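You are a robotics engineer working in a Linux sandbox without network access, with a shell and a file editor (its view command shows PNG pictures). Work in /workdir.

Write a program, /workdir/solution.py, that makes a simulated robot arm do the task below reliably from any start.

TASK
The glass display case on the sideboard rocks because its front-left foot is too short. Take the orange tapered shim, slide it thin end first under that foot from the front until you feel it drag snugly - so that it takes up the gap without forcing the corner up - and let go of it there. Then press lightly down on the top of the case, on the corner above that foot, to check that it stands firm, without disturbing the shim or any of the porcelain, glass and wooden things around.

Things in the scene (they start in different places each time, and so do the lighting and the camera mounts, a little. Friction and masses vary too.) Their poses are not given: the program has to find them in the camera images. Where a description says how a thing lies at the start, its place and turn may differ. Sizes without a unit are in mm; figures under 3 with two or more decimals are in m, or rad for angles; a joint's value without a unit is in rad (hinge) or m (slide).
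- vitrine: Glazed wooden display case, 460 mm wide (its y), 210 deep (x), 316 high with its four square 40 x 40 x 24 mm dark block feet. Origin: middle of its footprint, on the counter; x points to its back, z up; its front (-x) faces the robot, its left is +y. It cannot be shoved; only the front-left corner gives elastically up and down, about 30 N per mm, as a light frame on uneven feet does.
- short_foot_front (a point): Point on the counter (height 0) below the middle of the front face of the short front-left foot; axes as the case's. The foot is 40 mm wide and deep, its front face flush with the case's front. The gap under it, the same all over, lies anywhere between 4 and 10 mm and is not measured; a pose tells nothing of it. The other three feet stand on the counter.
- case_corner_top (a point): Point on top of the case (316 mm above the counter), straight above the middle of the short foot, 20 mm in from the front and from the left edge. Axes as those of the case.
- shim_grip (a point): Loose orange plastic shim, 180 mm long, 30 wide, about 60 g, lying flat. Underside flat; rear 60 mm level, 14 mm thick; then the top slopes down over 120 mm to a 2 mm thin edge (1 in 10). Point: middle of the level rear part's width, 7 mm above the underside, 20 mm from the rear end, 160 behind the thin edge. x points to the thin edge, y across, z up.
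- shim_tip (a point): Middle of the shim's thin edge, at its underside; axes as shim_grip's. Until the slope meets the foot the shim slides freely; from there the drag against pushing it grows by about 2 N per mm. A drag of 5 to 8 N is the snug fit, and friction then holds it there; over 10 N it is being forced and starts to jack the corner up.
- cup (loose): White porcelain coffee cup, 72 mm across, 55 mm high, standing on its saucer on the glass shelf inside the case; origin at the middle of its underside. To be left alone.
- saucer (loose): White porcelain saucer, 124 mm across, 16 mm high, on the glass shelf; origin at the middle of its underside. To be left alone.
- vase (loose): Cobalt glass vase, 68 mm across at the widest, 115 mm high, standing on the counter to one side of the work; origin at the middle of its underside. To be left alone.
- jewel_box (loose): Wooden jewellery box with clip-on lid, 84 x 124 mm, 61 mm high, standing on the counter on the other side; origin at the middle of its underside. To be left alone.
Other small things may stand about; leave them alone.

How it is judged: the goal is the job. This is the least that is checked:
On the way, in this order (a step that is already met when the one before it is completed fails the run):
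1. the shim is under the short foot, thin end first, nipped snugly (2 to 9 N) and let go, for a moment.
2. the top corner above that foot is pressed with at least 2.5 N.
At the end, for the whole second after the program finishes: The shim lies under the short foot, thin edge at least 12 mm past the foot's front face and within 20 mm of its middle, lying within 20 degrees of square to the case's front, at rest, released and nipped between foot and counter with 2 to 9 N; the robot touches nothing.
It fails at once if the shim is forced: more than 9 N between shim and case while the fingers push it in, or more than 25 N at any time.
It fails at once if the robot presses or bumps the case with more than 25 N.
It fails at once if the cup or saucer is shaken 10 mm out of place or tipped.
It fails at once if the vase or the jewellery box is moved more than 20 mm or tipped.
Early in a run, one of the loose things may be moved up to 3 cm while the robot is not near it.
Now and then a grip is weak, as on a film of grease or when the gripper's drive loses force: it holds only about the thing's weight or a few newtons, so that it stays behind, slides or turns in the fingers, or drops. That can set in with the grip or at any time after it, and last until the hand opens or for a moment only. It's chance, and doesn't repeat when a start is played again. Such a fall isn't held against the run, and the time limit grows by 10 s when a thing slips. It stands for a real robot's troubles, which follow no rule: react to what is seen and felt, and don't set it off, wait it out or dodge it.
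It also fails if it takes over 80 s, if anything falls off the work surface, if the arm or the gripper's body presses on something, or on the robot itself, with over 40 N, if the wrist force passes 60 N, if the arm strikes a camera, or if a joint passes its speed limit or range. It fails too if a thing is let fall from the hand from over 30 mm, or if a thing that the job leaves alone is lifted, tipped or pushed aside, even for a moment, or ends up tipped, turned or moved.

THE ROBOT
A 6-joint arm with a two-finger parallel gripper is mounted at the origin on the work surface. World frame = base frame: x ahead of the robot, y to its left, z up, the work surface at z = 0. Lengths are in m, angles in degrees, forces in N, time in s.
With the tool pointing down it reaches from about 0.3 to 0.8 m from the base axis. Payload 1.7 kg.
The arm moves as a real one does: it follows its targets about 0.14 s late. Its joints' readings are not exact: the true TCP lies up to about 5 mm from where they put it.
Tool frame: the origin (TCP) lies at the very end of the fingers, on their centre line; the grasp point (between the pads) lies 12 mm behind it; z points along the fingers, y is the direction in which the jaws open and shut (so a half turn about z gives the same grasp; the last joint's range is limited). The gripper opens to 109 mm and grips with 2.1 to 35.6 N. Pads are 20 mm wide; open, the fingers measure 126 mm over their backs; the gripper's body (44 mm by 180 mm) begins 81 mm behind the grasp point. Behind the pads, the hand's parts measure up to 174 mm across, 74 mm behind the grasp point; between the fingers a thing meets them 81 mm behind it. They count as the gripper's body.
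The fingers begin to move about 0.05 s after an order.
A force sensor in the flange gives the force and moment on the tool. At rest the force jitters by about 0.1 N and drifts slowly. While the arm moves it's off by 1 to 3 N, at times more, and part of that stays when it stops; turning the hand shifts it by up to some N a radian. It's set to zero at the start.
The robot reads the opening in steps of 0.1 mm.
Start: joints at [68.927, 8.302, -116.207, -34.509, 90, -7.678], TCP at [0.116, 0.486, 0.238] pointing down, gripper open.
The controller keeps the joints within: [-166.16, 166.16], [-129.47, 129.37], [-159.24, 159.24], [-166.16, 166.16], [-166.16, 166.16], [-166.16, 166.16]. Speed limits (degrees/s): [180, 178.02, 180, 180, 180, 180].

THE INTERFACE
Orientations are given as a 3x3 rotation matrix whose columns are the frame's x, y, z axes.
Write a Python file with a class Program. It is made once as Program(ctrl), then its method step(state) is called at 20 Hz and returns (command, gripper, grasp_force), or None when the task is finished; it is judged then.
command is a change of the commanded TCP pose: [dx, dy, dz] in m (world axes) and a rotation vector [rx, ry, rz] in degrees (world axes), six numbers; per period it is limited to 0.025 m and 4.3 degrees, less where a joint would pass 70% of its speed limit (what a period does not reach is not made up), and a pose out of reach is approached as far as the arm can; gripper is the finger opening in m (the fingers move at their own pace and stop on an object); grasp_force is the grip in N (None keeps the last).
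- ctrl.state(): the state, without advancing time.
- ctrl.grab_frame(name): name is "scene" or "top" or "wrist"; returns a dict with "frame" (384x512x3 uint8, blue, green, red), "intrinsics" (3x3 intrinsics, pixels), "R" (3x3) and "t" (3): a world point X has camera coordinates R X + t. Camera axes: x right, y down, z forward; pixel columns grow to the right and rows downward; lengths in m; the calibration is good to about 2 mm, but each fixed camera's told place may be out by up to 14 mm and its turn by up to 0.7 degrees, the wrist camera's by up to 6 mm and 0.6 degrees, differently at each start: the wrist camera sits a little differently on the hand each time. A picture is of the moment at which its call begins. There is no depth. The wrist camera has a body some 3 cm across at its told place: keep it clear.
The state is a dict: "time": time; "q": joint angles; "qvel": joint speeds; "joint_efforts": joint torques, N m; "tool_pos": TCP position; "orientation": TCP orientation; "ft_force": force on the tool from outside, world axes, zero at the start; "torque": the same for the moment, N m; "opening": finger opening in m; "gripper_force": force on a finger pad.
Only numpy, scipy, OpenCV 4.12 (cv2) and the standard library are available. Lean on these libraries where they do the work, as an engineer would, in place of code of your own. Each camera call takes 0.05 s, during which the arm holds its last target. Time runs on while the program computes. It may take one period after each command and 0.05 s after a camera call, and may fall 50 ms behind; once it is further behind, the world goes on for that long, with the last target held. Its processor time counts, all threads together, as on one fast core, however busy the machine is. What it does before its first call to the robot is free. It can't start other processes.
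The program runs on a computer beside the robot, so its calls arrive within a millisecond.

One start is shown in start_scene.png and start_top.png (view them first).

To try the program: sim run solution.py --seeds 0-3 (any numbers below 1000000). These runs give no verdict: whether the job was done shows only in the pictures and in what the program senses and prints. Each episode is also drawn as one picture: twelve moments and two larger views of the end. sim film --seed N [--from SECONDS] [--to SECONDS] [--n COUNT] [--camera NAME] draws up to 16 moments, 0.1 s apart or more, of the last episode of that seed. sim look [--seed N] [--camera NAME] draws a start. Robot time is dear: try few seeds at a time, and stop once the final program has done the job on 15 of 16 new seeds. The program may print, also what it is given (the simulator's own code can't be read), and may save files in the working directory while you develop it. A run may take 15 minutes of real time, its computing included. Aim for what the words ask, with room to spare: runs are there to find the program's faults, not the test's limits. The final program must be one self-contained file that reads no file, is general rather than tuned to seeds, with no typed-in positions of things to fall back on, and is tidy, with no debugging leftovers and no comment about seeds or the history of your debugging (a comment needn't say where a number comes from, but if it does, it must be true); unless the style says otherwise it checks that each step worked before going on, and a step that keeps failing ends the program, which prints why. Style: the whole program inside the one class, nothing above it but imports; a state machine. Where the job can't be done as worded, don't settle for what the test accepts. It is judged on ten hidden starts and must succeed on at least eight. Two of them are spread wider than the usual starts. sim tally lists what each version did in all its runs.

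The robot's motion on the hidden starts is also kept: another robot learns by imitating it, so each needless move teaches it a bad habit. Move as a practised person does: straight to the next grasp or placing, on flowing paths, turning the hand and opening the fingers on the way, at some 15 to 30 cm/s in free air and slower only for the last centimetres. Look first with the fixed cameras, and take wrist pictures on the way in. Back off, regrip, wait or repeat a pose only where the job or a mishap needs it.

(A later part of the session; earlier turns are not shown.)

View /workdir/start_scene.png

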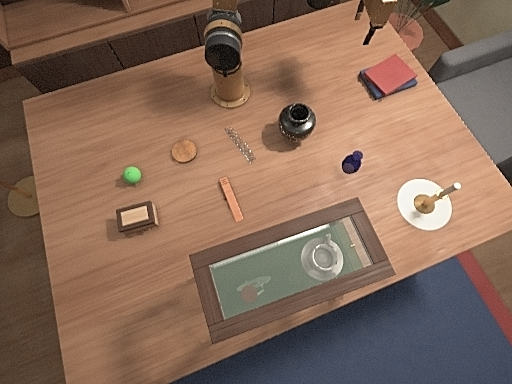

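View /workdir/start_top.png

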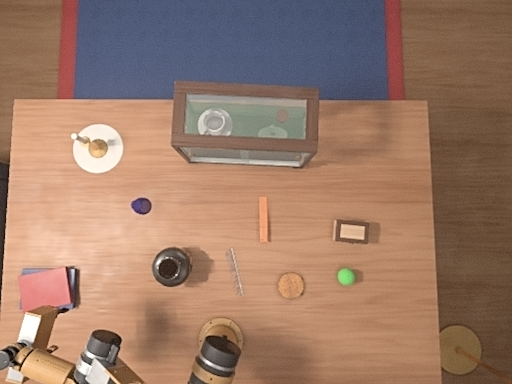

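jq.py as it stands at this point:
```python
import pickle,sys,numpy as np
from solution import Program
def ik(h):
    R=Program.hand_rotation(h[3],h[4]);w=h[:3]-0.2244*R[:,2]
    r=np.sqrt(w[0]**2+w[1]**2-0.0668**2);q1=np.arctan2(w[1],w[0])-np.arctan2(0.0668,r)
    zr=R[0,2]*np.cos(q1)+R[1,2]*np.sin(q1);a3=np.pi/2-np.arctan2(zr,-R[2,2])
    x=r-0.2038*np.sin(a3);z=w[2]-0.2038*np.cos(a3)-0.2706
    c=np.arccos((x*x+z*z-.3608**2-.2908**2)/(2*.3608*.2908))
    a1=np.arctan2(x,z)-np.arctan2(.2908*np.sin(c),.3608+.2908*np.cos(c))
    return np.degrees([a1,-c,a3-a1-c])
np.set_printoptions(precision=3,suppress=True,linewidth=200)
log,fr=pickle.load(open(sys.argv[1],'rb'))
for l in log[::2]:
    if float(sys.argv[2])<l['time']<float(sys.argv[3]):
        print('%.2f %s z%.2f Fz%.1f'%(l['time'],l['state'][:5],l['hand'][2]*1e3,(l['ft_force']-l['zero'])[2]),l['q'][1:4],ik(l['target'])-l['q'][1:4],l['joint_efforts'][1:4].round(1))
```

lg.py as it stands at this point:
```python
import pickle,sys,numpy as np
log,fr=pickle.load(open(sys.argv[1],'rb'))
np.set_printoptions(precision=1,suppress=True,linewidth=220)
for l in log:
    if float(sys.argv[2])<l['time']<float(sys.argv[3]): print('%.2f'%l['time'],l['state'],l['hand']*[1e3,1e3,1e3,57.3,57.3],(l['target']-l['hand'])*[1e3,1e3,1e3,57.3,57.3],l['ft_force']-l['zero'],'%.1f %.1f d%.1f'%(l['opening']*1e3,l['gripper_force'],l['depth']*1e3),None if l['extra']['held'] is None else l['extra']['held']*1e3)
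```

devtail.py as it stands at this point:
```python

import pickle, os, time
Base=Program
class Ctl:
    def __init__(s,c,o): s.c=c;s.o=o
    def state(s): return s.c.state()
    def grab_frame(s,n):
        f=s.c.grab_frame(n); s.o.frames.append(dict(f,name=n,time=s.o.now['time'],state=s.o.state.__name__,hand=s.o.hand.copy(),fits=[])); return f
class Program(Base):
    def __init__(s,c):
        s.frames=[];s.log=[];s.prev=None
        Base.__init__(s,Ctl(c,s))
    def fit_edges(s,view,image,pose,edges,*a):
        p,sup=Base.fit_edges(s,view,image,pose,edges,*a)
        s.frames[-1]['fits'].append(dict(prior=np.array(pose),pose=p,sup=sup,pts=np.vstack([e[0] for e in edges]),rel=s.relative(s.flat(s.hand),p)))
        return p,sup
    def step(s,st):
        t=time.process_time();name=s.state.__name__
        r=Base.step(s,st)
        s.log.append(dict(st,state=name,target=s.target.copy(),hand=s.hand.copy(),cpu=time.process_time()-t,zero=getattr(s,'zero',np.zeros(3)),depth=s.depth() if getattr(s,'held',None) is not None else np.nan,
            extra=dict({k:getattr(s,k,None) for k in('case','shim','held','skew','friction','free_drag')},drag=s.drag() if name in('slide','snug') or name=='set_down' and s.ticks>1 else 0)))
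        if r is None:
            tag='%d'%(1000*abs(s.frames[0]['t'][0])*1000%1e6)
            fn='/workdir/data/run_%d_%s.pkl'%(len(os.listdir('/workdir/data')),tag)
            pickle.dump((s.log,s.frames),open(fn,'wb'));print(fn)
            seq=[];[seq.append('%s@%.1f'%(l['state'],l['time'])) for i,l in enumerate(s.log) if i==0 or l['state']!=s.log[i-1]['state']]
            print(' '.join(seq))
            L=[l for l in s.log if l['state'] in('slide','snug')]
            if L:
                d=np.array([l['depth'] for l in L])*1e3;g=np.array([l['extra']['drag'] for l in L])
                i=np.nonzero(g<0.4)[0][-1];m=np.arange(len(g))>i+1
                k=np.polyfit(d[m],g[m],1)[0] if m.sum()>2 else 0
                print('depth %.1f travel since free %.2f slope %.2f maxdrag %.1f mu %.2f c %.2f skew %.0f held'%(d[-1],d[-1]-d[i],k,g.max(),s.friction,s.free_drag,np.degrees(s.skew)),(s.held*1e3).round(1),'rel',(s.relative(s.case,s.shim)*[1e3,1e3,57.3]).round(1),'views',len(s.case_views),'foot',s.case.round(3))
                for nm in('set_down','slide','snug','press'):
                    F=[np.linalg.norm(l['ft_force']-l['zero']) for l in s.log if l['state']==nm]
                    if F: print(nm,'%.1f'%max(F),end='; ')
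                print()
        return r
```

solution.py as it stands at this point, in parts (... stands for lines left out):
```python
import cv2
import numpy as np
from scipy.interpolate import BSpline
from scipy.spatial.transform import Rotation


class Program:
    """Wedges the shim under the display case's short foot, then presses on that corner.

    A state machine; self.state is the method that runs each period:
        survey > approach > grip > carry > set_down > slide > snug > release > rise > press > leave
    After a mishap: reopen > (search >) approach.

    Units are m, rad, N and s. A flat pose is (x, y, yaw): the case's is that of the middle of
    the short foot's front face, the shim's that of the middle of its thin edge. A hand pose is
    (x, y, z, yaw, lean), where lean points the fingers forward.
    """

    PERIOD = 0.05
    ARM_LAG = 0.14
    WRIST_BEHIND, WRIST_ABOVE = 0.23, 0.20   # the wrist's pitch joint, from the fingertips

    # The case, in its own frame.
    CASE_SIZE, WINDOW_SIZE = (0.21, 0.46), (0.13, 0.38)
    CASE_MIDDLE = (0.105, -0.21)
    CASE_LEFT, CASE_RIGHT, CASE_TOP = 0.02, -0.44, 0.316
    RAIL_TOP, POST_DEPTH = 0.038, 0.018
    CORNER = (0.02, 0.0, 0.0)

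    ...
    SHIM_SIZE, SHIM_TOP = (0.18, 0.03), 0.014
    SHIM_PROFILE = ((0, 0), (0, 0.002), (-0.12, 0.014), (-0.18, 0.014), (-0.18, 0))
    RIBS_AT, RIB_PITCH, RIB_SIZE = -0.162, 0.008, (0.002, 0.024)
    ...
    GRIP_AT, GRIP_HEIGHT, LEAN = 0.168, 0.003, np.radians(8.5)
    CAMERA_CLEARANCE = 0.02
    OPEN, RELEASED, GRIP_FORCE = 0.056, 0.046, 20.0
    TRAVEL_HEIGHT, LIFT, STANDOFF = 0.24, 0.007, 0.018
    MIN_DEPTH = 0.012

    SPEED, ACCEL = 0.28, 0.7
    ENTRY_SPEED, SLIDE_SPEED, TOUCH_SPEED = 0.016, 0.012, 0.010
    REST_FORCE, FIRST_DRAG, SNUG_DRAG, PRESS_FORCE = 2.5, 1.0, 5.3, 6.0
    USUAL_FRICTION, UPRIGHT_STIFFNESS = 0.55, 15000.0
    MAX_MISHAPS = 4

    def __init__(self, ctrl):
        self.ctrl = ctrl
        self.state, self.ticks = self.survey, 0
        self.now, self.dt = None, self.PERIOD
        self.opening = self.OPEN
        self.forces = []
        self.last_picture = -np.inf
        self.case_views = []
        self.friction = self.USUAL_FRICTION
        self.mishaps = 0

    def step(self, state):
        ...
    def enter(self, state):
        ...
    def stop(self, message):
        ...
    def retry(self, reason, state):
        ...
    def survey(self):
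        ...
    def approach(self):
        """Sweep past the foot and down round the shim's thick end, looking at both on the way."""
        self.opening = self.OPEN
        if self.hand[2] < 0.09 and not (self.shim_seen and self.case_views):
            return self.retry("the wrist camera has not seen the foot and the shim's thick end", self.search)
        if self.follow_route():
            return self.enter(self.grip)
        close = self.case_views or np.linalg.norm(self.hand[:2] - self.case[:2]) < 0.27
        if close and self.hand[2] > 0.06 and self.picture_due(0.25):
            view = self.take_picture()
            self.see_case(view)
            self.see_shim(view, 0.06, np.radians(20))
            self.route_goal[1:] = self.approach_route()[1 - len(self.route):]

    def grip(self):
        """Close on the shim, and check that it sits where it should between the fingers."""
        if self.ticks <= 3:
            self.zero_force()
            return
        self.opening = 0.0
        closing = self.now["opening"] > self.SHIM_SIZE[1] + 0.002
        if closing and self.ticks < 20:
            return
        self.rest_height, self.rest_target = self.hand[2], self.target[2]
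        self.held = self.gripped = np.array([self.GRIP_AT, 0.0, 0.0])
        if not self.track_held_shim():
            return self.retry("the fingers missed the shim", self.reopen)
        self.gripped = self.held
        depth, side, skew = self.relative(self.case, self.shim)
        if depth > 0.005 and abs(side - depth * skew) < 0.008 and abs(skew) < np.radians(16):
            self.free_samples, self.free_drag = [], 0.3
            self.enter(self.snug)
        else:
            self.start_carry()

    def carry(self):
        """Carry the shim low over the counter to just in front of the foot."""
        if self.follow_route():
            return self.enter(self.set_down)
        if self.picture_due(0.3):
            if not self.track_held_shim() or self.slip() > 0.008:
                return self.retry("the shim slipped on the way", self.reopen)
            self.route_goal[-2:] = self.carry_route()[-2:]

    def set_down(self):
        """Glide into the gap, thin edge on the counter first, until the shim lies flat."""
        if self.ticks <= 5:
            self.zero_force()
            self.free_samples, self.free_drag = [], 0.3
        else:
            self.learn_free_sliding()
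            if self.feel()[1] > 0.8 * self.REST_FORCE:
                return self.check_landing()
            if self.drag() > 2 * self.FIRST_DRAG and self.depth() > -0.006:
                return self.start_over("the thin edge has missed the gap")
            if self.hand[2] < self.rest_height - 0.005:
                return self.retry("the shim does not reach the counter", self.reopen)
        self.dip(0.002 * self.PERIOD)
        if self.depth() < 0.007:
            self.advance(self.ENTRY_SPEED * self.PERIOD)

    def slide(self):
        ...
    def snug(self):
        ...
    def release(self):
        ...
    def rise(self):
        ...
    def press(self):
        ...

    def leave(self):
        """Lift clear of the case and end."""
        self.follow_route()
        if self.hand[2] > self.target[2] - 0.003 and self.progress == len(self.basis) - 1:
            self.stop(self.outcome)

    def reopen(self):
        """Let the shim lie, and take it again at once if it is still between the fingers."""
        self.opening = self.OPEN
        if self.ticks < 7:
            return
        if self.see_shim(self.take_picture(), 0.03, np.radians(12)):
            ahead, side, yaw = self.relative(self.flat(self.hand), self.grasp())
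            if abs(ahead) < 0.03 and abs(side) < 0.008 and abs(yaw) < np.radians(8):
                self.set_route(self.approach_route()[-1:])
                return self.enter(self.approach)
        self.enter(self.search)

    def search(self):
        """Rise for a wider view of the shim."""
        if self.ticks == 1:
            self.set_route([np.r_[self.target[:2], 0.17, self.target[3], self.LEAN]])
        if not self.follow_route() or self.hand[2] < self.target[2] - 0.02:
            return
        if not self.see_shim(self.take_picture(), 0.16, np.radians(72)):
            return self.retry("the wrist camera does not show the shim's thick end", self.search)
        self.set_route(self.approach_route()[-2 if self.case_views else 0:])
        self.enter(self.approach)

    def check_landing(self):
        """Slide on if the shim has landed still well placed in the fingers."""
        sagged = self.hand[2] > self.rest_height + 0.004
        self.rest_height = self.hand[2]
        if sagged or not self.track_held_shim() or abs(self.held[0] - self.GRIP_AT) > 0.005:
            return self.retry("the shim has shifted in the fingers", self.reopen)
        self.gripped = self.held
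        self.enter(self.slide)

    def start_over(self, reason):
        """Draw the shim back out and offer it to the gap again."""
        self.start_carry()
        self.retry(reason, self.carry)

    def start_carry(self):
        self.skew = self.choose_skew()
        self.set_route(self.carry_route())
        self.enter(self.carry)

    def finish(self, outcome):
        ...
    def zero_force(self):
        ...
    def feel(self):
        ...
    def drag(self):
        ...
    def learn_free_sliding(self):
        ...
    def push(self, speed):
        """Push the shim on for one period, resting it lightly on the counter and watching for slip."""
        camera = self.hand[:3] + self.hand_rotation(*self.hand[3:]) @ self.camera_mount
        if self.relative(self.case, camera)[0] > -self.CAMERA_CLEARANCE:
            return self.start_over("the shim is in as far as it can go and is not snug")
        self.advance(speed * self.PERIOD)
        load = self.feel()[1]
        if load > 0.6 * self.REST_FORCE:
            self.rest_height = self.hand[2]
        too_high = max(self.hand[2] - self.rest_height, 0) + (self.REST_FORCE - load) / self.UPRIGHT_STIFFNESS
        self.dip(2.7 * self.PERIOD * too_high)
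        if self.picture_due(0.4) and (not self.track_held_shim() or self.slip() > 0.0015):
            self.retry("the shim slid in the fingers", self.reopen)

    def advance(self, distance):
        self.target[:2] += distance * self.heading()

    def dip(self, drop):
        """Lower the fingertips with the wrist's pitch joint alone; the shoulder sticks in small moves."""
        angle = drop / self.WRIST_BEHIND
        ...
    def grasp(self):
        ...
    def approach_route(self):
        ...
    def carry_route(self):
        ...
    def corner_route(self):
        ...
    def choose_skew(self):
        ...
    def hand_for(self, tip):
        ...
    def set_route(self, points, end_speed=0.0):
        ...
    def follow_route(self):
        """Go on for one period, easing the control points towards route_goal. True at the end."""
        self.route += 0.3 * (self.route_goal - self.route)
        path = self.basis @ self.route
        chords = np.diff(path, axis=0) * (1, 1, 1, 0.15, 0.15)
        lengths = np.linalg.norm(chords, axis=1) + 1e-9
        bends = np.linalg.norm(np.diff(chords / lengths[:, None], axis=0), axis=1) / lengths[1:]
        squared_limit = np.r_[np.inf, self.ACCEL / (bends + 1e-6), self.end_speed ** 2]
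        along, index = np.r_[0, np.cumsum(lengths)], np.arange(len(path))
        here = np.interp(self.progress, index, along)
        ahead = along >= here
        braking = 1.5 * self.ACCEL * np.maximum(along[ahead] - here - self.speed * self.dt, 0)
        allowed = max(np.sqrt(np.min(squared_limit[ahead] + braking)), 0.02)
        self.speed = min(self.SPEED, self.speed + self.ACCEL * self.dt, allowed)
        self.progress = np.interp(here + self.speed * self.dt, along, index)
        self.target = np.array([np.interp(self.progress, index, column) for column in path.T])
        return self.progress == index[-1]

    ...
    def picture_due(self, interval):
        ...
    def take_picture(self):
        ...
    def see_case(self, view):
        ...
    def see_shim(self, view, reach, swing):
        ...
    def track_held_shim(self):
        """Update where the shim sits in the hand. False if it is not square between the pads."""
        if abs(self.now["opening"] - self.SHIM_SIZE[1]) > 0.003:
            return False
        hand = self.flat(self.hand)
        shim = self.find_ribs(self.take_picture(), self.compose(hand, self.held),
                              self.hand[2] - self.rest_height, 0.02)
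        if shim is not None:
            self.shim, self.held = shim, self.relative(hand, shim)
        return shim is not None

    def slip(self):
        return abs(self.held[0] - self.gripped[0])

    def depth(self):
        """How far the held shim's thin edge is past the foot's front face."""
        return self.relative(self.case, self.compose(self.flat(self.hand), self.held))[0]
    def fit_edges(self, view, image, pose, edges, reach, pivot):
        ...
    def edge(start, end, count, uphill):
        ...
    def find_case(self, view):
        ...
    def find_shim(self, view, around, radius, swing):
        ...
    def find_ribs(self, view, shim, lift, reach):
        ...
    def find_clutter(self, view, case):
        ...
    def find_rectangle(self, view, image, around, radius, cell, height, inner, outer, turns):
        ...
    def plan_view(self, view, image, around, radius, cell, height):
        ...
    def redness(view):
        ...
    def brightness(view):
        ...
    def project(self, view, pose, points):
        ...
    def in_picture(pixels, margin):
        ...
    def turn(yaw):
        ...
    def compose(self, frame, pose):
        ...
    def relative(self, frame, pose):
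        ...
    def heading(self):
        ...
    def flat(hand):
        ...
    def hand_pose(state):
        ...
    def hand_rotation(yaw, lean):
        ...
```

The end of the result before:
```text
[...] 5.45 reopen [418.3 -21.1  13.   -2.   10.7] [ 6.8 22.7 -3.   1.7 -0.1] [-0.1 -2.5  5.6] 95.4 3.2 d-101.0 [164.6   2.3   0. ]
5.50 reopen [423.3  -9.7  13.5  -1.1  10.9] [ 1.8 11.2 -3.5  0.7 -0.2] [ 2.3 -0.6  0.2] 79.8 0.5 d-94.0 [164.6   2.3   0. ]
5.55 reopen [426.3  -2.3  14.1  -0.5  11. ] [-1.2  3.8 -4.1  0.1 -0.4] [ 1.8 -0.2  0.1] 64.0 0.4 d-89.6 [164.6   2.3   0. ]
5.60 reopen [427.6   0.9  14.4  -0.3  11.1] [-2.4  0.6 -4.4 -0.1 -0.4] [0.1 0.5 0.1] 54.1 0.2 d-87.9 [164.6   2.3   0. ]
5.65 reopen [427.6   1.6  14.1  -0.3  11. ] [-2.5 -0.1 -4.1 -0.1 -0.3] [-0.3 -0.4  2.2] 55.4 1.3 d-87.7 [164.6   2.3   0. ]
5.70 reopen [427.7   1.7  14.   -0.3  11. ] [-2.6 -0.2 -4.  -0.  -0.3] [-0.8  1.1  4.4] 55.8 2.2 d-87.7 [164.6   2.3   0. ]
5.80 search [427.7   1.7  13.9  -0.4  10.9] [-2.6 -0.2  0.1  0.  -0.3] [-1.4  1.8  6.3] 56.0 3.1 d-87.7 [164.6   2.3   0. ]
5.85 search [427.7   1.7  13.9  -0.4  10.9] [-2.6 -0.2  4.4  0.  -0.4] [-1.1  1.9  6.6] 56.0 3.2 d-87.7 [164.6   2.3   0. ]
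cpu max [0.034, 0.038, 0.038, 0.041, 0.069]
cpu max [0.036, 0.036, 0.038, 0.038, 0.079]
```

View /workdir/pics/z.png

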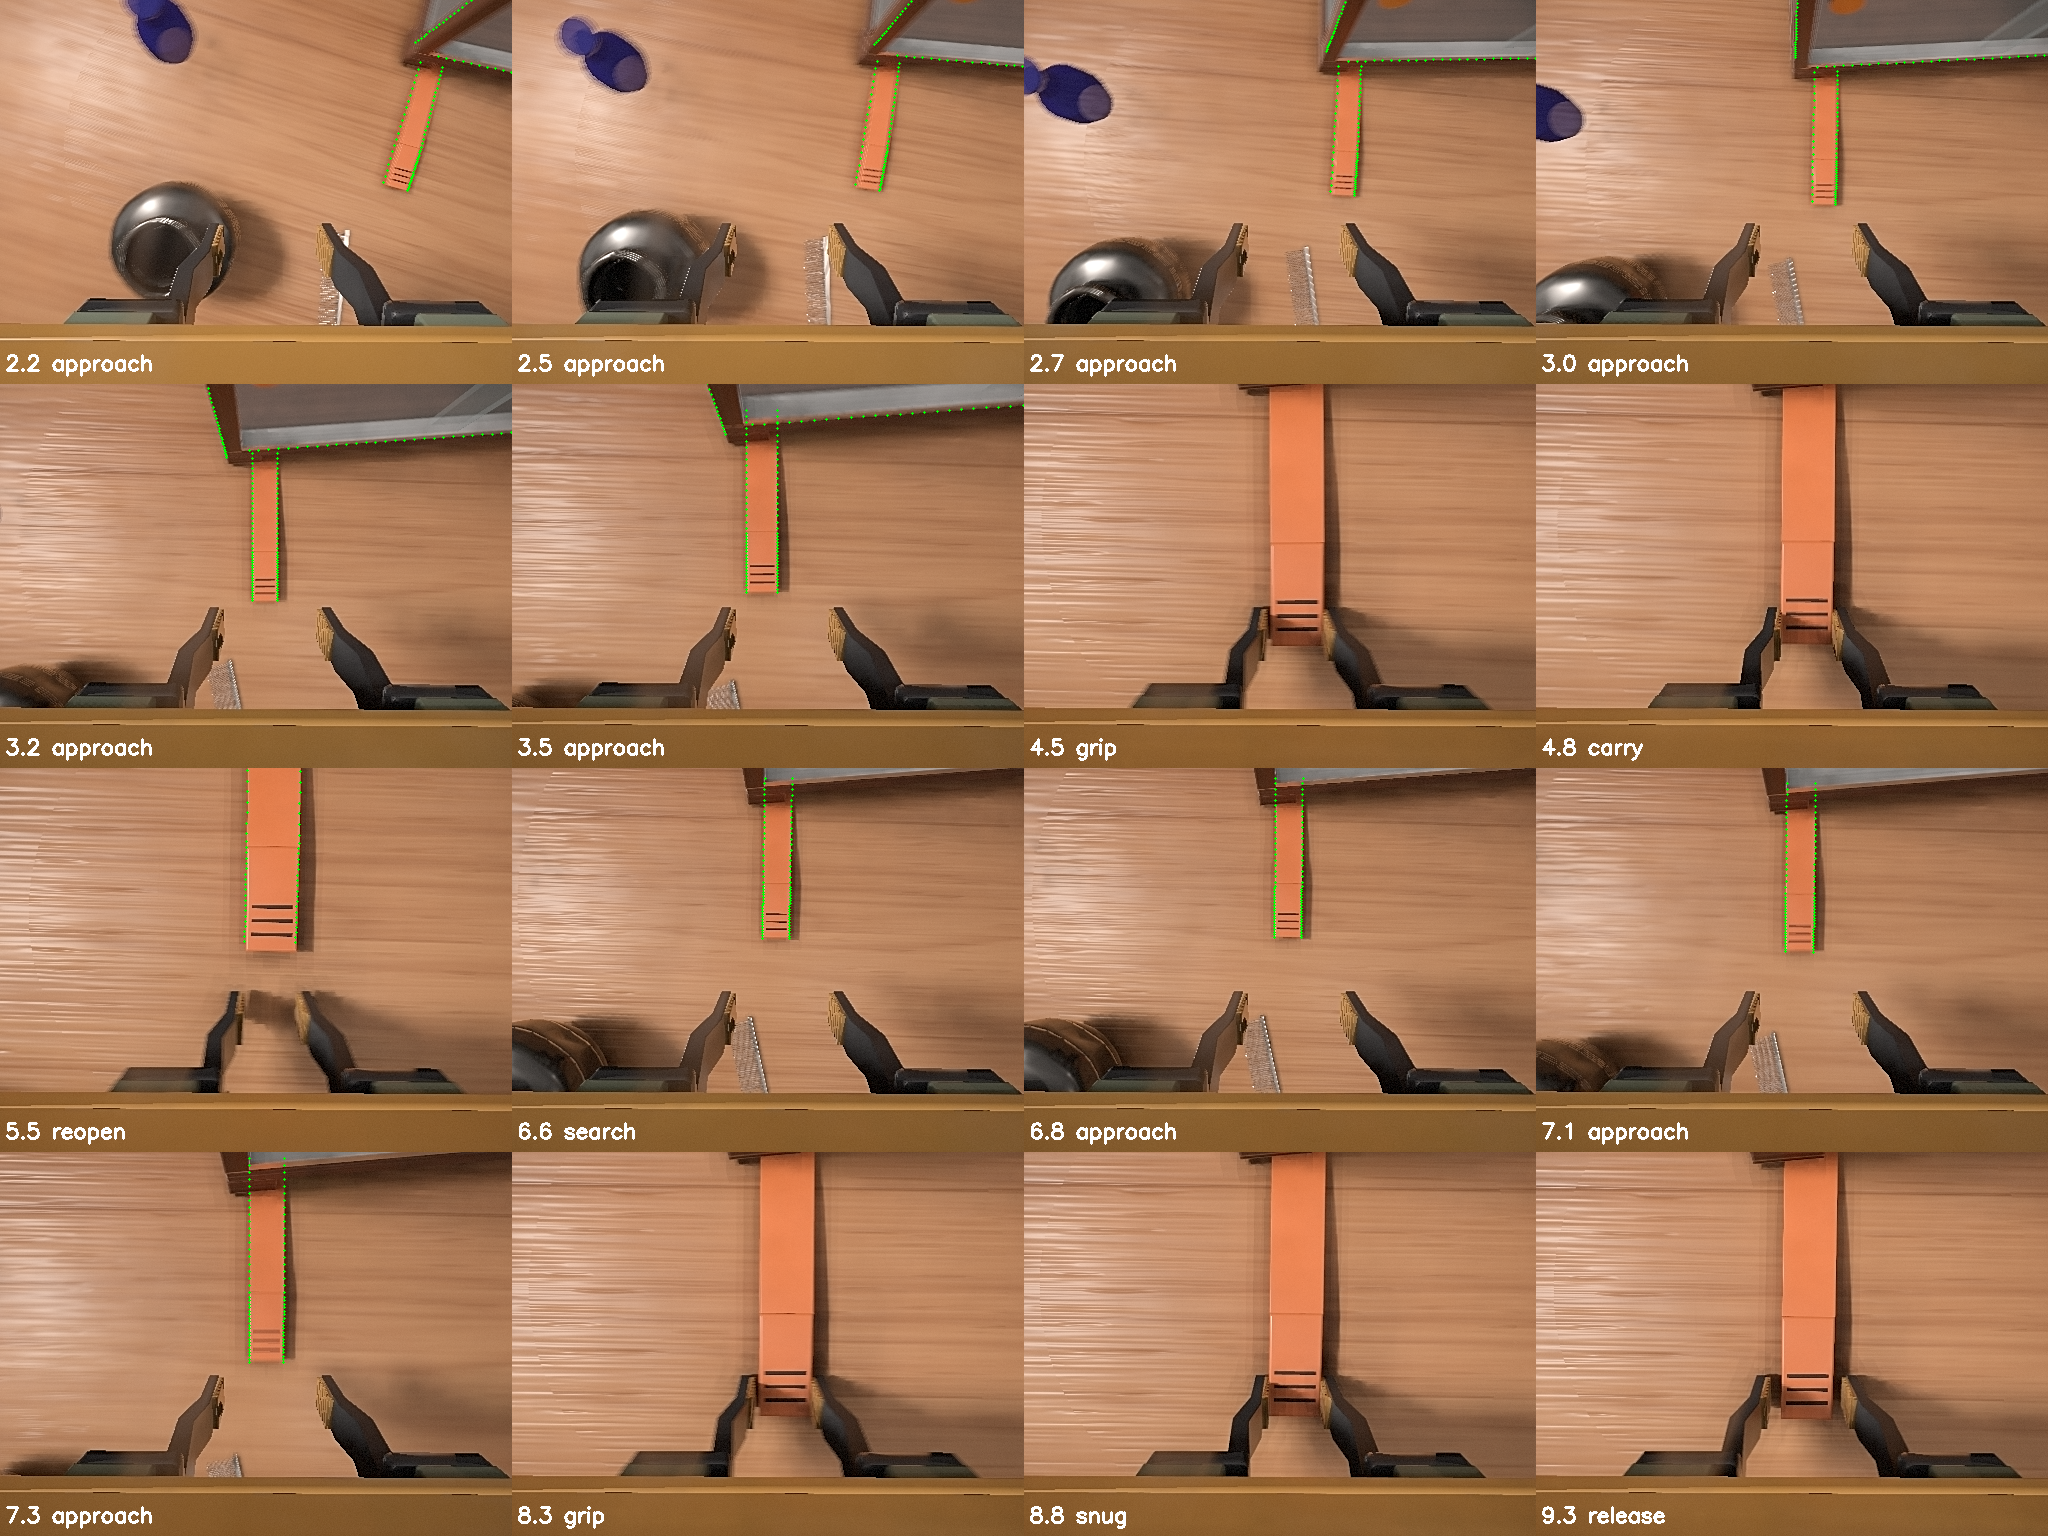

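```bash
cd /workdir; python3 - <<'E'
s=open('solution.py').read()
def rep(a,b):
    global s
    assert s.count(a)==1,a
    s=s.replace(a,b)
rep("""    After a mishap: reopen > (search >) approach.
""","""    After a slip: reopen > (search >) approach. To get the shim from under the foot: withdraw > carry.
""")
rep("""    WRIST_BEHIND, WRIST_ABOVE = 0.23, 0.20   # the wrist's pitch joint, from the fingertips
""","""    WRIST_BEHIND, WRIST_ABOVE = 0.23, 0.20   # the wrist's pitch joint, from the fingertips
    SHOULDER_HEIGHT, JOINT_SPEED = 0.27, 1.6
""")
rep("        self.mishaps = 0\n","        self.entered = False\n        self.mishaps = 0\n")
rep("""            self.route_goal[1:] = self.approach_route()[1 - len(self.route):]
""","""            last = min(len(self.route) - 1, 2)
            self.route_goal[-last:] = self.approach_route()[-last:]
""")
rep("""        closing = self.now["opening"] > self.SHIM_SIZE[1] + 0.002
        if closing and self.ticks < 20:
            return
""","""        if self.ticks < 20 and (self.now["opening"] > 0.031 or self.now["gripper_force"] < 1):
            return
""")
rep("""        depth, side, skew = self.relative(self.case, self.shim)
        if depth > 0.005 and abs(side - depth * skew) < 0.008 and abs(skew) < np.radians(16):
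            self.free_samples, self.free_drag = [], 0.3
            self.enter(self.snug)
        else:
            self.start_carry()
""","""        self.free_samples, self.free_drag = [], self.WEIGHT_DRAG
        depth, side, skew = self.relative(self.case, self.shim)
        side_at_face = abs(side - depth * np.tan(skew))
        if self.entered and depth > 0.005 and side_at_face < 0.008 and abs(skew) < np.radians(16):
            self.enter(self.snug)
        elif depth > -0.005 and min(side_at_face, abs(side)) < 0.045:
            self.enter(self.withdraw)
        else:
            self.start_carry()

    def withdraw(self):
        \"\"\"Draw the shim out flat along the counter: lifting it would pry at the foot.\"\"\"
        if self.ticks == 1:
            self.creep_from, self.entered = self.depth(), False
        self.advance(-np.clip(4 * (self.creep_from - self.depth()), 0.004, 0.05) * self.PERIOD)
        self.bear_on_counter()
        if self.feel()[0] < -20:
            self.retry("the shim is jammed under the foot", self.reopen)
        elif self.picture_due(0.4) and (not self.track_held_shim() or self.slip() > 0.003):
            self.retry("the shim slid in the fingers", self.reopen)
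        elif self.depth() < -0.005:
            self.start_carry()
""")
rep("""        if self.follow_route():
            return self.enter(self.set_down)
        if self.picture_due(0.3):
""","""        if not self.fingers_on_shim() or self.now["gripper_force"] < 0.3 * self.GRIP_FORCE:
            return self.retry("the grip gave way", self.reopen)
        if self.follow_route():
            return self.enter(self.set_down)
        if self.picture_due(0.3):
""")
rep("""            self.free_samples, self.free_drag = [], 0.3
""","""            self.free_samples, self.free_drag = [], self.WEIGHT_DRAG
""")
rep("USUAL_FRICTION, UPRIGHT_STIFFNESS = 0.55, 15000.0","USUAL_FRICTION, WEIGHT_DRAG, UPRIGHT_STIFFNESS = 0.58, 0.3, 15000.0")
rep('''    def start_over(self, reason):
        """Draw the shim back out and offer it to the gap again."""
        self.start_carry()
        self.retry(reason, self.carry)

''','')
import re
s=re.sub(r'self\.start_over\((".*?")\)',r'self.retry(\1, self.withdraw)',s)
rep("""        self.gripped = self.held
        self.enter(self.slide)""","""        self.gripped, self.entered = self.held, True
        self.enter(self.slide)""")
rep("""        load = self.feel()[1]
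        if load > 0.6 * self.REST_FORCE:
            self.rest_height = self.hand[2]
        too_high = max(self.hand[2] - self.rest_height, 0) + (self.REST_FORCE - load) / self.UPRIGHT_STIFFNESS
        self.dip(2.7 * self.PERIOD * too_high)
""","""        self.bear_on_counter()
""")
rep('''    def advance(self''','''    def bear_on_counter(self):
        """Keep the shim flat on the counter under a light load."""
        load = self.feel()[1]
        if load > 0.6 * self.REST_FORCE:
            self.rest_height = self.hand[2]
        too_high = max(self.hand[2] - self.rest_height, 0) + (self.REST_FORCE - load) / self.UPRIGHT_STIFFNESS
        self.dip(2.7 * self.PERIOD * too_high)

    def advance(self''')
rep("for one period, resting it lightly on the counter and watching for slip.","for one period, minding the camera's clearance and watching for slip.")
a=s.index("    def reopen(");b=s.index("    def search(")
s=s[:a]+'''    def reopen(self):
        """Let the shim lie, and go for it again at once if it is in sight."""
        self.opening = max(self.opening, self.OPEN)
        if self.now["gripper_force"] > 1:
            self.opening = np.clip(self.now["opening"] + 0.02, self.opening, 0.1)
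        if self.ticks < 8:
            return
        if not self.see_shim(self.take_picture(), 0.06, np.radians(24)):
            return self.enter(self.search)
        route = self.approach_route()
        ahead, side, yaw = self.relative(self.flat(self.hand), self.grasp())
        if abs(ahead) < 0.03 and abs(side) < 0.008 and abs(yaw) < np.radians(8):
            self.set_route(route[-1:])
        else:
            self.set_route([self.target + (0, 0, 0.06, 0, 0), *route[-2:]])
        self.enter(self.approach)

'''+s[b:]
rep("""        self.opening = self.OPEN
        if self.hand[2] < 0.09""","""        if self.hand[2] > 0.03:
            self.opening = self.OPEN
        if self.hand[2] < 0.09""")
rep("""        self.progress = np.interp(here + self.speed * self.dt, along, index)
""","""        # The nearer the wrist is to the shoulder, the faster the joints turn for the same step.
        lever = np.hypot(np.hypot(*self.target[:2]) - self.WRIST_BEHIND,
                         self.target[2] + self.WRIST_ABOVE - self.SHOULDER_HEIGHT)
        stride = min(self.speed * self.dt, self.JOINT_SPEED * lever * self.PERIOD)
        self.progress = np.interp(here + stride, along, index)
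""")
rep("""        if abs(self.now["opening"] - self.SHIM_SIZE[1]) > 0.003:
""","""        if not self.fingers_on_shim():
""")
rep("""    def slip(self):""","""    def fingers_on_shim(self):
        return abs(self.now["opening"] - self.SHIM_SIZE[1]) < 0.0015

    def slip(self):""")
rep("""self.now["opening"] > 0.031 or""","""not self.fingers_on_shim() or""")
open('solution.py','w').write(s)
s=open('devtail.py').read()
s=s.replace("i=np.nonzero(g<0.4)[0][-1]","i=np.r_[0,np.nonzero(g<0.4)[0]][-1]").replace("np.degrees(s.skew)","np.degrees(getattr(s,'skew',0))").replace("('set_down','slide','snug','press')","('withdraw','set_down','slide','snug','press')")
open('devtail.py','w').write(s)
s=open('plot.py').read()
s=s.replace("'regrip'","'withdraw'")
open('plot.py','w').write(s)
E
cat solution.py devtail.py > dev.py; sim run dev.py --seeds 19
cat > fault.py <<'E'

Dev=Program
class Program(Dev):
    """Development only: weakens the own grip, hiding it from the program, and dwells after release."""
    def step(s,st):
        n=s.state.__name__
        if not hasattr(s,'w'): s.w=0
        if s.w==0 and n==WHEN and s.ticks>=TICK: s.w=1
        if s.w==1 and n=='reopen': s.w=2
        if s.w==1: st=dict(st,gripper_force=20.0)
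        if DWELL and n=='rise' and s.ticks==0:
            s.k=getattr(s,'k',0)+1
            if s.k<120:
                s.now=st;s.hand=s.hand_pose(st)
                if s.k%20==1:
                    p=s.find_ribs(s.take_picture(),s.shim,0.0,0.012);print('dwell',round(st['time'],1),(s.relative(s.shim,p)*1e3).round(2))
                return np.zeros(6),s.opening,20
        r=Dev.step(s,st)
        if r is not None and s.w==1: r=(r[0],r[1],2.1)
        return r
E
(cat dev.py fault.py; echo "WHEN,TICK,DWELL='slide',10,True") > f1.py; sim run f1.py --seeds 5
(cat dev.py fault.py; echo "WHEN,TICK,DWELL='carry',5,False") > f2.py; sim run f2.py --seeds 6; python3 plot.py 3
```

View /workdir/pics/p.png

```text
seed 19: ran (26.7 s)
  peaks (forces smoothed over 0.04 s; joint_speed as a share of its limit): {'wrist_N': 24.43, 'joint_speed': 0.44}
  printed:
    Trying again: the shim is jammed under the foot.
    Trying again: the shim is jammed under the foot.
    Done: shim snug at a drag of 5.4 N, corner firm under 5.6 N.
    /workdir/data/run_24_114288.pkl
    survey@0.0 approach@0.1 grip@4.1 withdraw@4.6 reopen@6.3 approach@6.8 grip@7.0 withdraw@7.5 reopen@9.2 approach@9.6 grip@9.9 withdraw@10.6 carry@13.4 set_down@14.3 slide@16.9 snug@17.1 slide@18.1 snug@19.6 release@20.6 rise@21.0 press@23.5 leave@24.8
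    depth 26.6 travel since free 3.36 slope 1.84 maxdrag 5.4 mu 0.33 c 0.58 skew 0 held [169.3   2.8   0. ] rel [26.8  0.3 -0. ] views 4 foot [ 0.593 -0.054  0.093]
    withdraw 23.3; set_down 2.6; slide 14.8; snug 14.1; press 7.1; 
seed 19 drawn, picture: /workdir/pics/film_25_19.png
1 run
seed 5: ran (32.3 s)
  peaks (forces smoothed over 0.04 s; joint_speed as a share of its limit): {'wrist_N': 15.61, 'joint_speed': 0.47}
  printed:
    Trying again: the shim slid in the fingers.
    dwell 20.4 [0. 0. 0.]
    dwell 21.4 [0. 0. 0.]
    dwell 22.5 [0. 0. 0.]
    dwell 23.6 [0. 0. 0.]
    dwell 24.6 [0. 0. 0.]
    dwell 25.6 [0. 0. 0.]
    Done: shim snug at a drag of 5.3 N, corner firm under 5.3 N.
    /workdir/data/run_25_106859.pkl
    survey@0.0 approach@0.1 grip@4.2 carry@4.7 set_down@6.0 slide@7.3 reopen@8.6 approach@9.0 grip@9.2 withdraw@9.8 carry@11.2 set_down@12.0 slide@13.6 snug@19.1 release@20.1 rise@26.6 press@29.1 leave@30.4
    depth 60.4 travel since free 1.31 slope 3.69 maxdrag 5.3 mu 0.55 c 0.74 skew 0 held [167.5  -1.7   0. ] rel [60.5  0.6  0. ] views 4 foot [0.65  0.108 0.074]
    withdraw 6.3; set_down 3.0; slide 11.7; snug 16.0; press 6.8; 
seed 5 drawn, picture: /workdir/pics/film_26_5.png
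1 run
seed 6: ran (21.35 s)
  peaks (forces smoothed over 0.04 s; joint_speed as a share of its limit): {'wrist_N': 27.6, 'joint_speed': 0.42}
  printed:
    Trying again: the shim slid in the fingers.
    Done: shim snug at a drag of 5.6 N, corner firm under 5.9 N.
    /workdir/data/run_26_134338.pkl
    survey@0.0 approach@0.1 grip@4.2 carry@4.7 set_down@6.0 slide@7.7 snug@11.8 reopen@12.9 approach@13.3 grip@13.5 snug@14.1 release@15.3 rise@15.7 press@18.1 leave@19.4
    depth 46.2 travel since free 0.19 slope 6.29 maxdrag 5.6 mu 0.62 c 0.30 skew 0 held [167.9  -2.5   0. ] rel [46.3  0.   0.5] views 2 foot [ 0.647  0.069 -0.043]
    set_down 3.3; slide 4.0; snug 27.6; press 8.0; 
seed 6 drawn, picture: /workdir/pics/film_27_6.png
1 run
```

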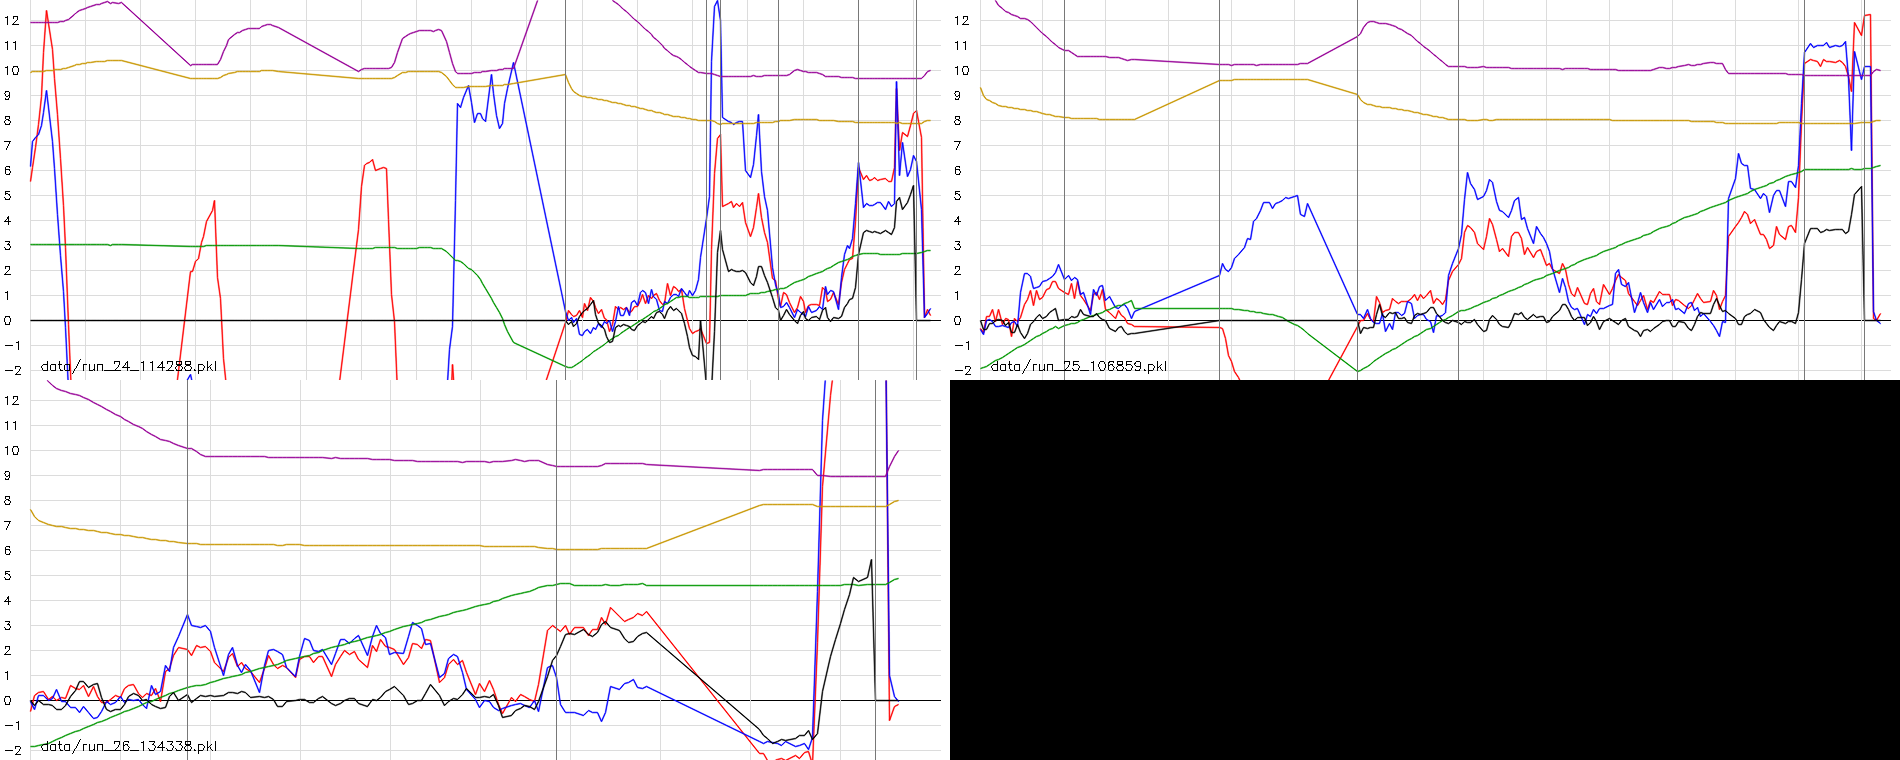

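```bash
cd /workdir; python3 jq.py data/run_26_134338.pkl 12.6 15.6;  python3 lg.py data/run_26_134338.pkl 13.4 15.4; python3 lg.py data/run_25_106859.pkl 7.0 8.7
```

```text
12.65 snug z3.82 Fz0.8 [  51.967 -125.073  -93.852] [0.145 0.133 0.191] [-21.3   9.6  -1.5]
12.75 snug z3.82 Fz0.5 [  51.967 -125.023  -93.795] [0.149 0.13  0.187] [-20.1   9.5  -1.5]
12.90 reope z3.79 Fz0.4 [  51.967 -124.954  -93.715] [0.149 0.084 0.133] [-18.1   9.4  -1.5]
13.00 reope z3.93 Fz-0.0 [  51.972 -124.901  -93.707] [0.144 0.031 0.125] [-17.9   8.   -1.2]
13.10 reope z3.91 Fz-0.2 [  52.005 -124.839  -93.708] [ 0.112 -0.032  0.126] [-18.7   7.5  -1. ]
13.20 reope z3.70 Fz-0.5 [  52.028 -124.838  -93.708] [ 0.089 -0.032  0.126] [-18.7   6.9  -0.9]
13.35 appro z3.61 Fz-0.3 [  52.037 -124.838  -93.708] [ 0.922 -1.017 -2.956] [-18.6   5.9  -0.6]
13.45 appro z3.26 Fz-1.1 [  52.137 -124.875  -93.891] [ 1.276 -1.459 -4.344] [-7.7 -3.2 -7.8]
13.55 grip z3.54 Fz0.1 [  52.783 -125.506  -96.103] [ 0.63  -0.828 -2.132] [-20.2   0.4  -5.4]
13.65 grip z2.31 Fz-0.0 [  53.276 -126.002  -97.425] [ 0.137 -0.332 -0.81 ] [-24.    0.7  -5.6]
13.75 grip z2.85 Fz0.6 [  53.358 -126.182  -97.928] [ 0.055 -0.152 -0.306] [-20.7  -0.1  -5.6]
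13.85 grip z3.31 Fz0.3 [  53.359 -126.257  -98.117] [ 0.054 -0.077 -0.117] [-21.4  -0.3  -5.7]
13.95 grip z3.43 Fz-1.1 [  53.359 -126.304  -98.194] [ 0.054 -0.03  -0.041] [-21.9  -0.5  -5.7]
14.10 snug z3.57 Fz-1.7 [  53.36  -126.327  -98.252] [0.053 0.051 0.101] [-22.5  -0.8  -5.7]
14.20 snug z3.58 Fz-1.7 [  53.36  -126.329  -98.257] [0.052 0.111 0.193] [-22.9  -0.4  -5.5]
14.30 snug z3.58 Fz-1.8 [  53.36  -126.329  -98.257] [0.053 0.169 0.28 ] [-23.3   0.7  -4.8]
14.45 snug z3.58 Fz-1.8 [  53.36  -126.329  -98.257] [0.053 0.227 0.367] [-23.8   3.   -3.3]
14.55 snug z3.58 Fz-1.7 [  53.36  -126.329  -98.257] [0.053 0.284 0.454] [-24.2   5.   -2.1]
14.65 snug z3.57 Fz-1.5 [  53.359 -126.328  -98.25 ] [0.054 0.341 0.534] [-24.6   7.5  -0.7]
14.75 snug z3.33 Fz11.2 [  53.351 -126.283  -98.13 ] [0.063 0.355 0.462] [-24.9   9.   -0.1]
14.90 snug z3.30 Fz17.6 [  53.347 -126.274  -98.103] [0.068 0.401 0.433] [-24.9  10.1   0.4]
15.00 snug z3.30 Fz18.4 [  53.346 -126.26   -98.088] [0.071 0.427 0.383] [-24.8  10.6   0.3]
15.10 snug z3.29 Fz20.7 [  53.345 -126.254  -98.077] [0.073 0.443 0.315] [-24.8  11.6   0.2]
15.25 snug z3.32 Fz14.9 [  53.349 -126.204  -98.044] [0.071 0.411 0.229] [-24.7  11.2  -0.6]
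15.35 relea z3.31 Fz14.9 [  53.351 -126.202  -98.043] [0.069 0.409 0.229] [-24.6  11.6  -0.9]
15.50 relea z3.69 Fz1.0 [  53.357 -126.098  -98.042] [0.063 0.305 0.227] [-24.6   7.4  -1.1]
13.45 approach [527.6  76.8   3.3  -2.4   6.9] [-3.2 -2.1 -0.3  0.4  1.6] [ 0.5 -0.3 -1.1] 56.0 0.0 d46.6 [165.7  -2.6   0. ]
13.50 grip [527.8  76.4   3.8  -2.3   7.4] [-3.4 -1.8 -0.8  0.2  1.1] [-0.1  0.4  0.3] 56.0 0.0 d46.7 [165.7  -2.6   0. ]
13.55 grip [526.9  76.    3.5  -2.2   7.8] [-2.5 -1.4 -0.5  0.2  0.7] [-0.1  0.1  0.1] 56.0 0.0 d45.9 [165.7  -2.6   0. ]
13.60 grip [525.7  75.6   2.7  -2.2   8. ] [-1.4 -1.   0.3  0.1  0.5] [ 0.   0.2 -0. ] 56.0 0.0 d44.7 [165.7  -2.6   0. ]
13.65 grip [525.   75.4   2.3  -2.1   8.2] [-0.6 -0.8  0.7  0.1  0.3] [ 0.4 -0.4 -0. ] 56.0 0.0 d44.0 [165.7  -2.6   0. ]
13.70 grip [524.7  75.3   2.4  -2.1   8.3] [-0.3 -0.6  0.6  0.   0.2] [ 0.1 -0.4  0. ] 56.0 0.0 d43.8 [165.7  -2.6   0. ]
13.75 grip [524.8  75.3   2.9  -2.1   8.4] [-0.4 -0.6  0.1  0.   0.1] [ 0.9 -0.2  0.6] 52.6 0.0 d43.8 [165.7  -2.6   0. ]
13.80 grip [524.9  75.3   3.2  -2.1   8.5] [-0.5 -0.6 -0.2  0.   0. ] [ 0.4 -0.4  0.5] 46.2 0.0 d43.9 [165.7  -2.6   0. ]
13.85 grip [524.8  75.3   3.3  -2.1   8.5] [-0.4 -0.6 -0.3  0.  -0. ] [ 0.4 -0.2  0.3] 39.0 0.0 d43.8 [165.7  -2.6   0. ]
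13.90 grip [524.7  75.3   3.4  -2.1   8.5] [-0.3 -0.7 -0.4 -0.  -0. ] [-0.4  0.5  0.7] 31.4 0.5 d43.7 [165.7  -2.6   0. ]
13.95 grip [524.7  75.3   3.4  -2.    8.5] [-0.3 -0.7 -0.4 -0.  -0. ] [ 1.3  0.4 -1.1] 29.8 20.0 d45.8 [167.8  -2.3   0. ]
14.05 snug [524.7  75.3   3.5  -2.    8.6] [-0.2 -0.7 -0.6 -0.  -0.1] [ 2.2  0.4 -1.7] 29.8 20.0 d45.8 [167.8  -2.3   0. ]
14.10 snug [524.7  75.3   3.6  -2.    8.6] [-0.1 -0.6 -0.7 -0.  -0.1] [ 2.2  0.6 -1.7] 29.8 20.0 d45.8 [167.8  -2.3   0. ]
14.15 snug [524.7  75.3   3.6  -2.    8.6] [ 0.  -0.6 -0.7 -0.  -0.1] [ 2.5  0.8 -1.7] 29.8 20.0 d45.8 [167.8  -2.3   0. ]
14.20 snug [524.7  75.3   3.6  -2.    8.6] [ 0.1 -0.6 -0.8 -0.  -0.1] [ 2.5  1.  -1.7] 29.8 20.0 d45.8 [167.8  -2.3   0. ]
14.25 snug [524.6  75.2   3.6  -2.    8.6] [ 0.3 -0.6 -0.9 -0.  -0.1] [ 2.4  0.8 -1.7] 29.8 20.0 d45.8 [167.8  -2.3   0. ]
14.30 snug [524.7  75.2   3.6  -2.    8.6] [ 0.3 -0.6 -0.9 -0.  -0.2] [ 2.4  1.  -1.8] 29.8 20.0 d45.8 [167.8  -2.3   0. ]
14.35 snug [524.7  75.2   3.6  -2.    8.6] [ 0.4 -0.6 -1.  -0.  -0.2] [ 2.5  1.  -1.7] 29.8 20.0 d45.9 [167.9  -2.5   0. ]
14.45 snug [524.7  75.2   3.6  -2.    8.6] [ 0.5 -0.6 -1.  -0.  -0.2] [ 2.3  1.4 -1.8] 29.8 20.0 d45.9 [167.9  -2.5   0. ]
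14.50 snug [524.7  75.2   3.6  -2.    8.6] [ 0.6 -0.6 -1.1 -0.  -0.2] [ 2.4  1.1 -1.8] 29.8 20.0 d45.9 [167.9  -2.5   0. ]
14.55 snug [524.7  75.2   3.6  -2.    8.6] [ 0.7 -0.6 -1.2 -0.  -0.2] [ 2.1  1.3 -1.7] 29.8 20.0 d45.9 [167.9  -2.5   0. ]
14.60 snug [524.7  75.2   3.6  -2.    8.6] [ 0.8 -0.6 -1.2 -0.  -0.2] [ 2.1  1.4 -2. ] 29.8 20.0 d45.9 [167.9  -2.5   0. ]
14.65 snug [524.6  75.2   3.6  -2.    8.6] [ 0.9 -0.6 -1.3 -0.  -0.2] [ 2.6  1.2 -1.5] 29.8 20.0 d45.9 [167.9  -2.5   0. ]
14.70 snug [524.6  75.2   3.4  -2.    8.5] [ 1.1 -0.6 -1.1 -0.  -0.2] [-2.3  0.9  4.3] 29.8 20.0 d45.8 [167.9  -2.5   0. ]
14.75 snug [524.7  75.2   3.3  -2.    8.5] [ 1.3 -0.6 -1.  -0.  -0.2] [-8.5  0.9 11.2] 29.8 20.0 d46.0 [168.   -2.4   0. ]
14.85 snug [524.7  75.2   3.3  -2.    8.5] [ 1.5 -0.6 -0.9 -0.  -0.1] [-12.2   0.7  15.9] 29.8 20.0 d46.0 [168.   -2.4   0. ]
14.90 snug [524.7  75.2   3.3  -2.    8.5] [ 1.7 -0.6 -0.7 -0.  -0.1] [-13.8   0.9  17.6] 29.8 20.0 d46.0 [168.   -2.4   0. ]
14.95 snug [524.7  75.2   3.3  -2.    8.5] [ 2.  -0.6 -0.6 -0.  -0.1] [-15.4   0.5  19. ] 29.8 20.0 d46.0 [168.   -2.4   0. ]
15.00 snug [524.7  75.2   3.3  -2.    8.5] [ 2.1 -0.6 -0.4 -0.  -0. ] [-15.4   0.8  18.4] 29.8 20.0 d46.0 [168.   -2.4   0. ]
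15.05 snug [524.8  75.2   3.3  -2.    8.5] [ 2.3 -0.6 -0.3 -0.   0. ] [-17.3   0.5  20.2] 29.8 20.0 d46.1 [168.   -2.4   0. ]
15.10 snug [524.8  75.2   3.3  -2.    8.5] [ 2.5 -0.6 -0.1 -0.   0.1] [-18.2   0.8  20.7] 29.8 20.0 d46.1 [168.   -2.4   0. ]
15.15 snug [524.8  75.2   3.3  -2.    8.5] [ 2.6 -0.7  0.  -0.   0.1] [-15.9   1.   18.6] 29.8 20.0 d45.9 [167.8  -2.3   0. ]
15.25 snug [525.   75.2   3.3  -2.    8.5] [ 2.5 -0.7  0.1 -0.   0.1] [-15.    0.9  14.9] 29.8 20.0 d46.2 [167.8  -2.3   0. ]
15.30 snug [525.   75.2   3.3  -2.    8.5] [ 2.5 -0.7  0.1 -0.   0.1] [-15.    1.1  14.7] 29.8 20.0 d46.2 [167.8  -2.3   0. ]
15.35 release [525.1  75.2   3.3  -2.    8.5] [ 2.5 -0.7  0.1 -0.   0.1] [-15.3   0.9  14.9] 29.8 20.0 d46.3 [167.9  -2.5   0. ]
7.05 set_down [477.6  97.    5.5   4.3   7.4] [ 2.4 -0.3 -1.2 -0.  -0.2] [-1.2  0.   1.6] 29.8 20.0 d-4.7 [167.6  -1.6   0. ]
7.10 set_down [478.3  97.1   5.4   4.3   7.3] [ 2.4 -0.3 -1.2 -0.  -0.2] [-1.3 -0.   1.7] 29.8 20.0 d-4.0 [167.6  -1.6   0. ]
7.15 set_down [479.   97.1   5.3   4.3   7.3] [ 2.4 -0.3 -1.2 -0.  -0.2] [-1.5  0.1  1.8] 29.8 20.0 d-3.2 [167.6  -1.6   0. ]
7.20 set_down [479.7  97.2   5.2   4.3   7.3] [ 2.4 -0.3 -1.2  0.  -0.2] [-1.6  0.3  1.9] 29.8 20.0 d-2.5 [167.6  -1.6   0. ]
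7.25 set_down [480.4  97.2   5.1   4.3   7.3] [ 1.7 -0.3 -1.1 -0.  -0.2] [-1.2 -0.4  2.2] 29.8 20.0 d-3.5 [165.9  -1.8   0. ]
7.35 slide [481.8  97.3   5.    4.3   7.2] [ 1.  -0.3 -1.  -0.  -0.1] [-1.1  0.1  1.6] 29.8 20.0 d-2.2 [165.9  -1.8   0. ]
7.40 slide [482.2  97.3   4.9   4.3   7.2] [ 1.2 -0.3 -0.9 -0.  -0.1] [-1.  -0.4  1.8] 29.8 20.0 d-1.8 [165.9  -1.8   0. ]
7.45 slide [482.4  97.3   4.9   4.3   7.2] [ 1.6 -0.3 -0.9 -0.  -0.1] [-1.5 -0.2  1.6] 29.8 20.0 d-1.6 [165.9  -1.8   0. ]
7.50 slide [482.6  97.3   4.8   4.3   7.2] [ 1.9 -0.2 -0.8 -0.  -0.1] [-0.9 -0.   1.7] 29.8 20.0 d-1.3 [165.9  -1.8   0. ]
7.55 slide [483.1  97.4   4.7   4.3   7.2] [ 2.  -0.2 -0.8 -0.  -0.1] [-1.5  0.1  1.6] 29.8 20.0 d-0.9 [165.9  -1.8   0. ]
7.60 slide [483.7  97.4   4.7   4.3   7.2] [ 2.  -0.2 -0.8 -0.  -0.1] [-1.  0.  1.] 29.8 20.0 d-0.3 [165.9  -1.8   0. ]
7.65 slide [484.3  97.5   4.7   4.3   7.2] [ 2.  -0.2 -0.8 -0.  -0.1] [-0.8  0.1  1.1] 29.8 20.0 d0.1 [165.7  -1.7   0. ]
7.75 slide [485.4  97.5   4.7   4.3   7.2] [ 1.5 -0.3 -0.8 -0.  -0.1] [-0.4  0.2  0.2] 29.8 20.0 d1.3 [165.7  -1.7   0. ]
7.80 slide [485.8  97.6   4.7   4.3   7.2] [ 1.7 -0.3 -0.8 -0.  -0.1] [-1.   0.2  1.2] 29.8 20.0 d1.6 [165.7  -1.7   0. ]
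7.85 slide [486.2  97.6   4.7   4.2   7.2] [ 1.9 -0.2 -0.8  0.  -0.1] [-1.1 -0.2  1. ] 29.8 20.0 d2.0 [165.7  -1.7   0. ]
7.90 slide [486.7  97.6   4.7   4.2   7.2] [ 2.  -0.2 -0.8  0.  -0.1] [-0.8  0.3  1.3] 29.8 20.0 d2.5 [165.7  -1.7   0. ]
7.95 slide [487.2  97.7   4.7   4.2   7.2] [ 2.  -0.2 -0.8  0.  -0.1] [-1.2  0.2  1.4] 30.0 20.0 d3.1 [165.7  -1.7   0. ]
8.00 slide [487.8  97.7   4.7   4.2   7.2] [ 2.  -0.2 -0.8  0.  -0.1] [-0.5  0.3  0.8] 30.0 20.0 d3.7 [165.7  -1.7   0. ]
8.05 slide [488.4  97.8   4.7   4.2   7.2] [ 2.  -0.2 -0.8  0.  -0.1] [-0.3  0.3  0.9] 30.0 20.0 d4.1 [165.5  -1.9   0. ]
8.15 slide [489.5  97.9   4.7   4.2   7.2] [ 1.4 -0.3 -0.8  0.  -0.1] [-0.1  0.3  0.5] 30.0 20.0 d5.2 [165.5  -1.9   0. ]
8.20 slide [489.9  97.9   4.7   4.2   7.2] [ 1.6 -0.3 -0.9  0.  -0.1] [-0.4  0.5  0.5] 30.0 20.0 d5.6 [165.5  -1.9   0. ]
8.25 slide [490.3  97.9   4.6   4.2   7.1] [ 1.8 -0.3 -0.8  0.  -0.1] [-0.2  0.7  0.6] 30.0 20.0 d6.0 [165.5  -1.9   0. ]
8.30 slide [490.8  97.9   4.6   4.2   7.1] [ 1.9 -0.2 -0.8  0.  -0.1] [-0.1  0.5  0.6] 30.0 20.0 d6.5 [165.5  -1.9   0. ]
8.35 slide [491.3  98.    4.6   4.2   7.1] [ 2.  -0.2 -0.8  0.  -0.1] [0.1 0.4 0.5] 30.0 20.0 d7.0 [165.5  -1.9   0. ]
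8.40 slide [491.9  98.    4.6   4.2   7.1] [ 2.  -0.2 -0.8  0.  -0.1] [0.1 0.4 0. ] 30.0 20.0 d7.6 [165.5  -1.9   0. ]
8.45 slide [492.5  98.1   4.6   4.2   7.1] [ 2.  -0.2 -0.9  0.  -0.1] [0.2 0.5 0.4] 30.0 20.0 d4.7 [162.   -1.8   0. ]
8.55 reopen [493.6  98.2   4.6   4.2   7.1] [ 0.9 -0.3 -0.9  0.  -0.1] [0.3 0.7 0.4] 30.0 2.1 d5.8 [162.   -1.8   0. ]
8.60 reopen [494.   98.2   4.6   4.2   7.1] [ 0.5 -0.4 -0.8  0.  -0.1] [-0.1  0.8  0.6] 30.0 4.0 d6.2 [162.   -1.8   0. ]
8.65 reopen [494.3  98.2   4.6   4.3   7.1] [ 0.1 -0.4 -0.9  0.  -0.1] [0.6 0.5 0.4] 33.4 0.0 d6.5 [162.   -1.8   0. ]
```

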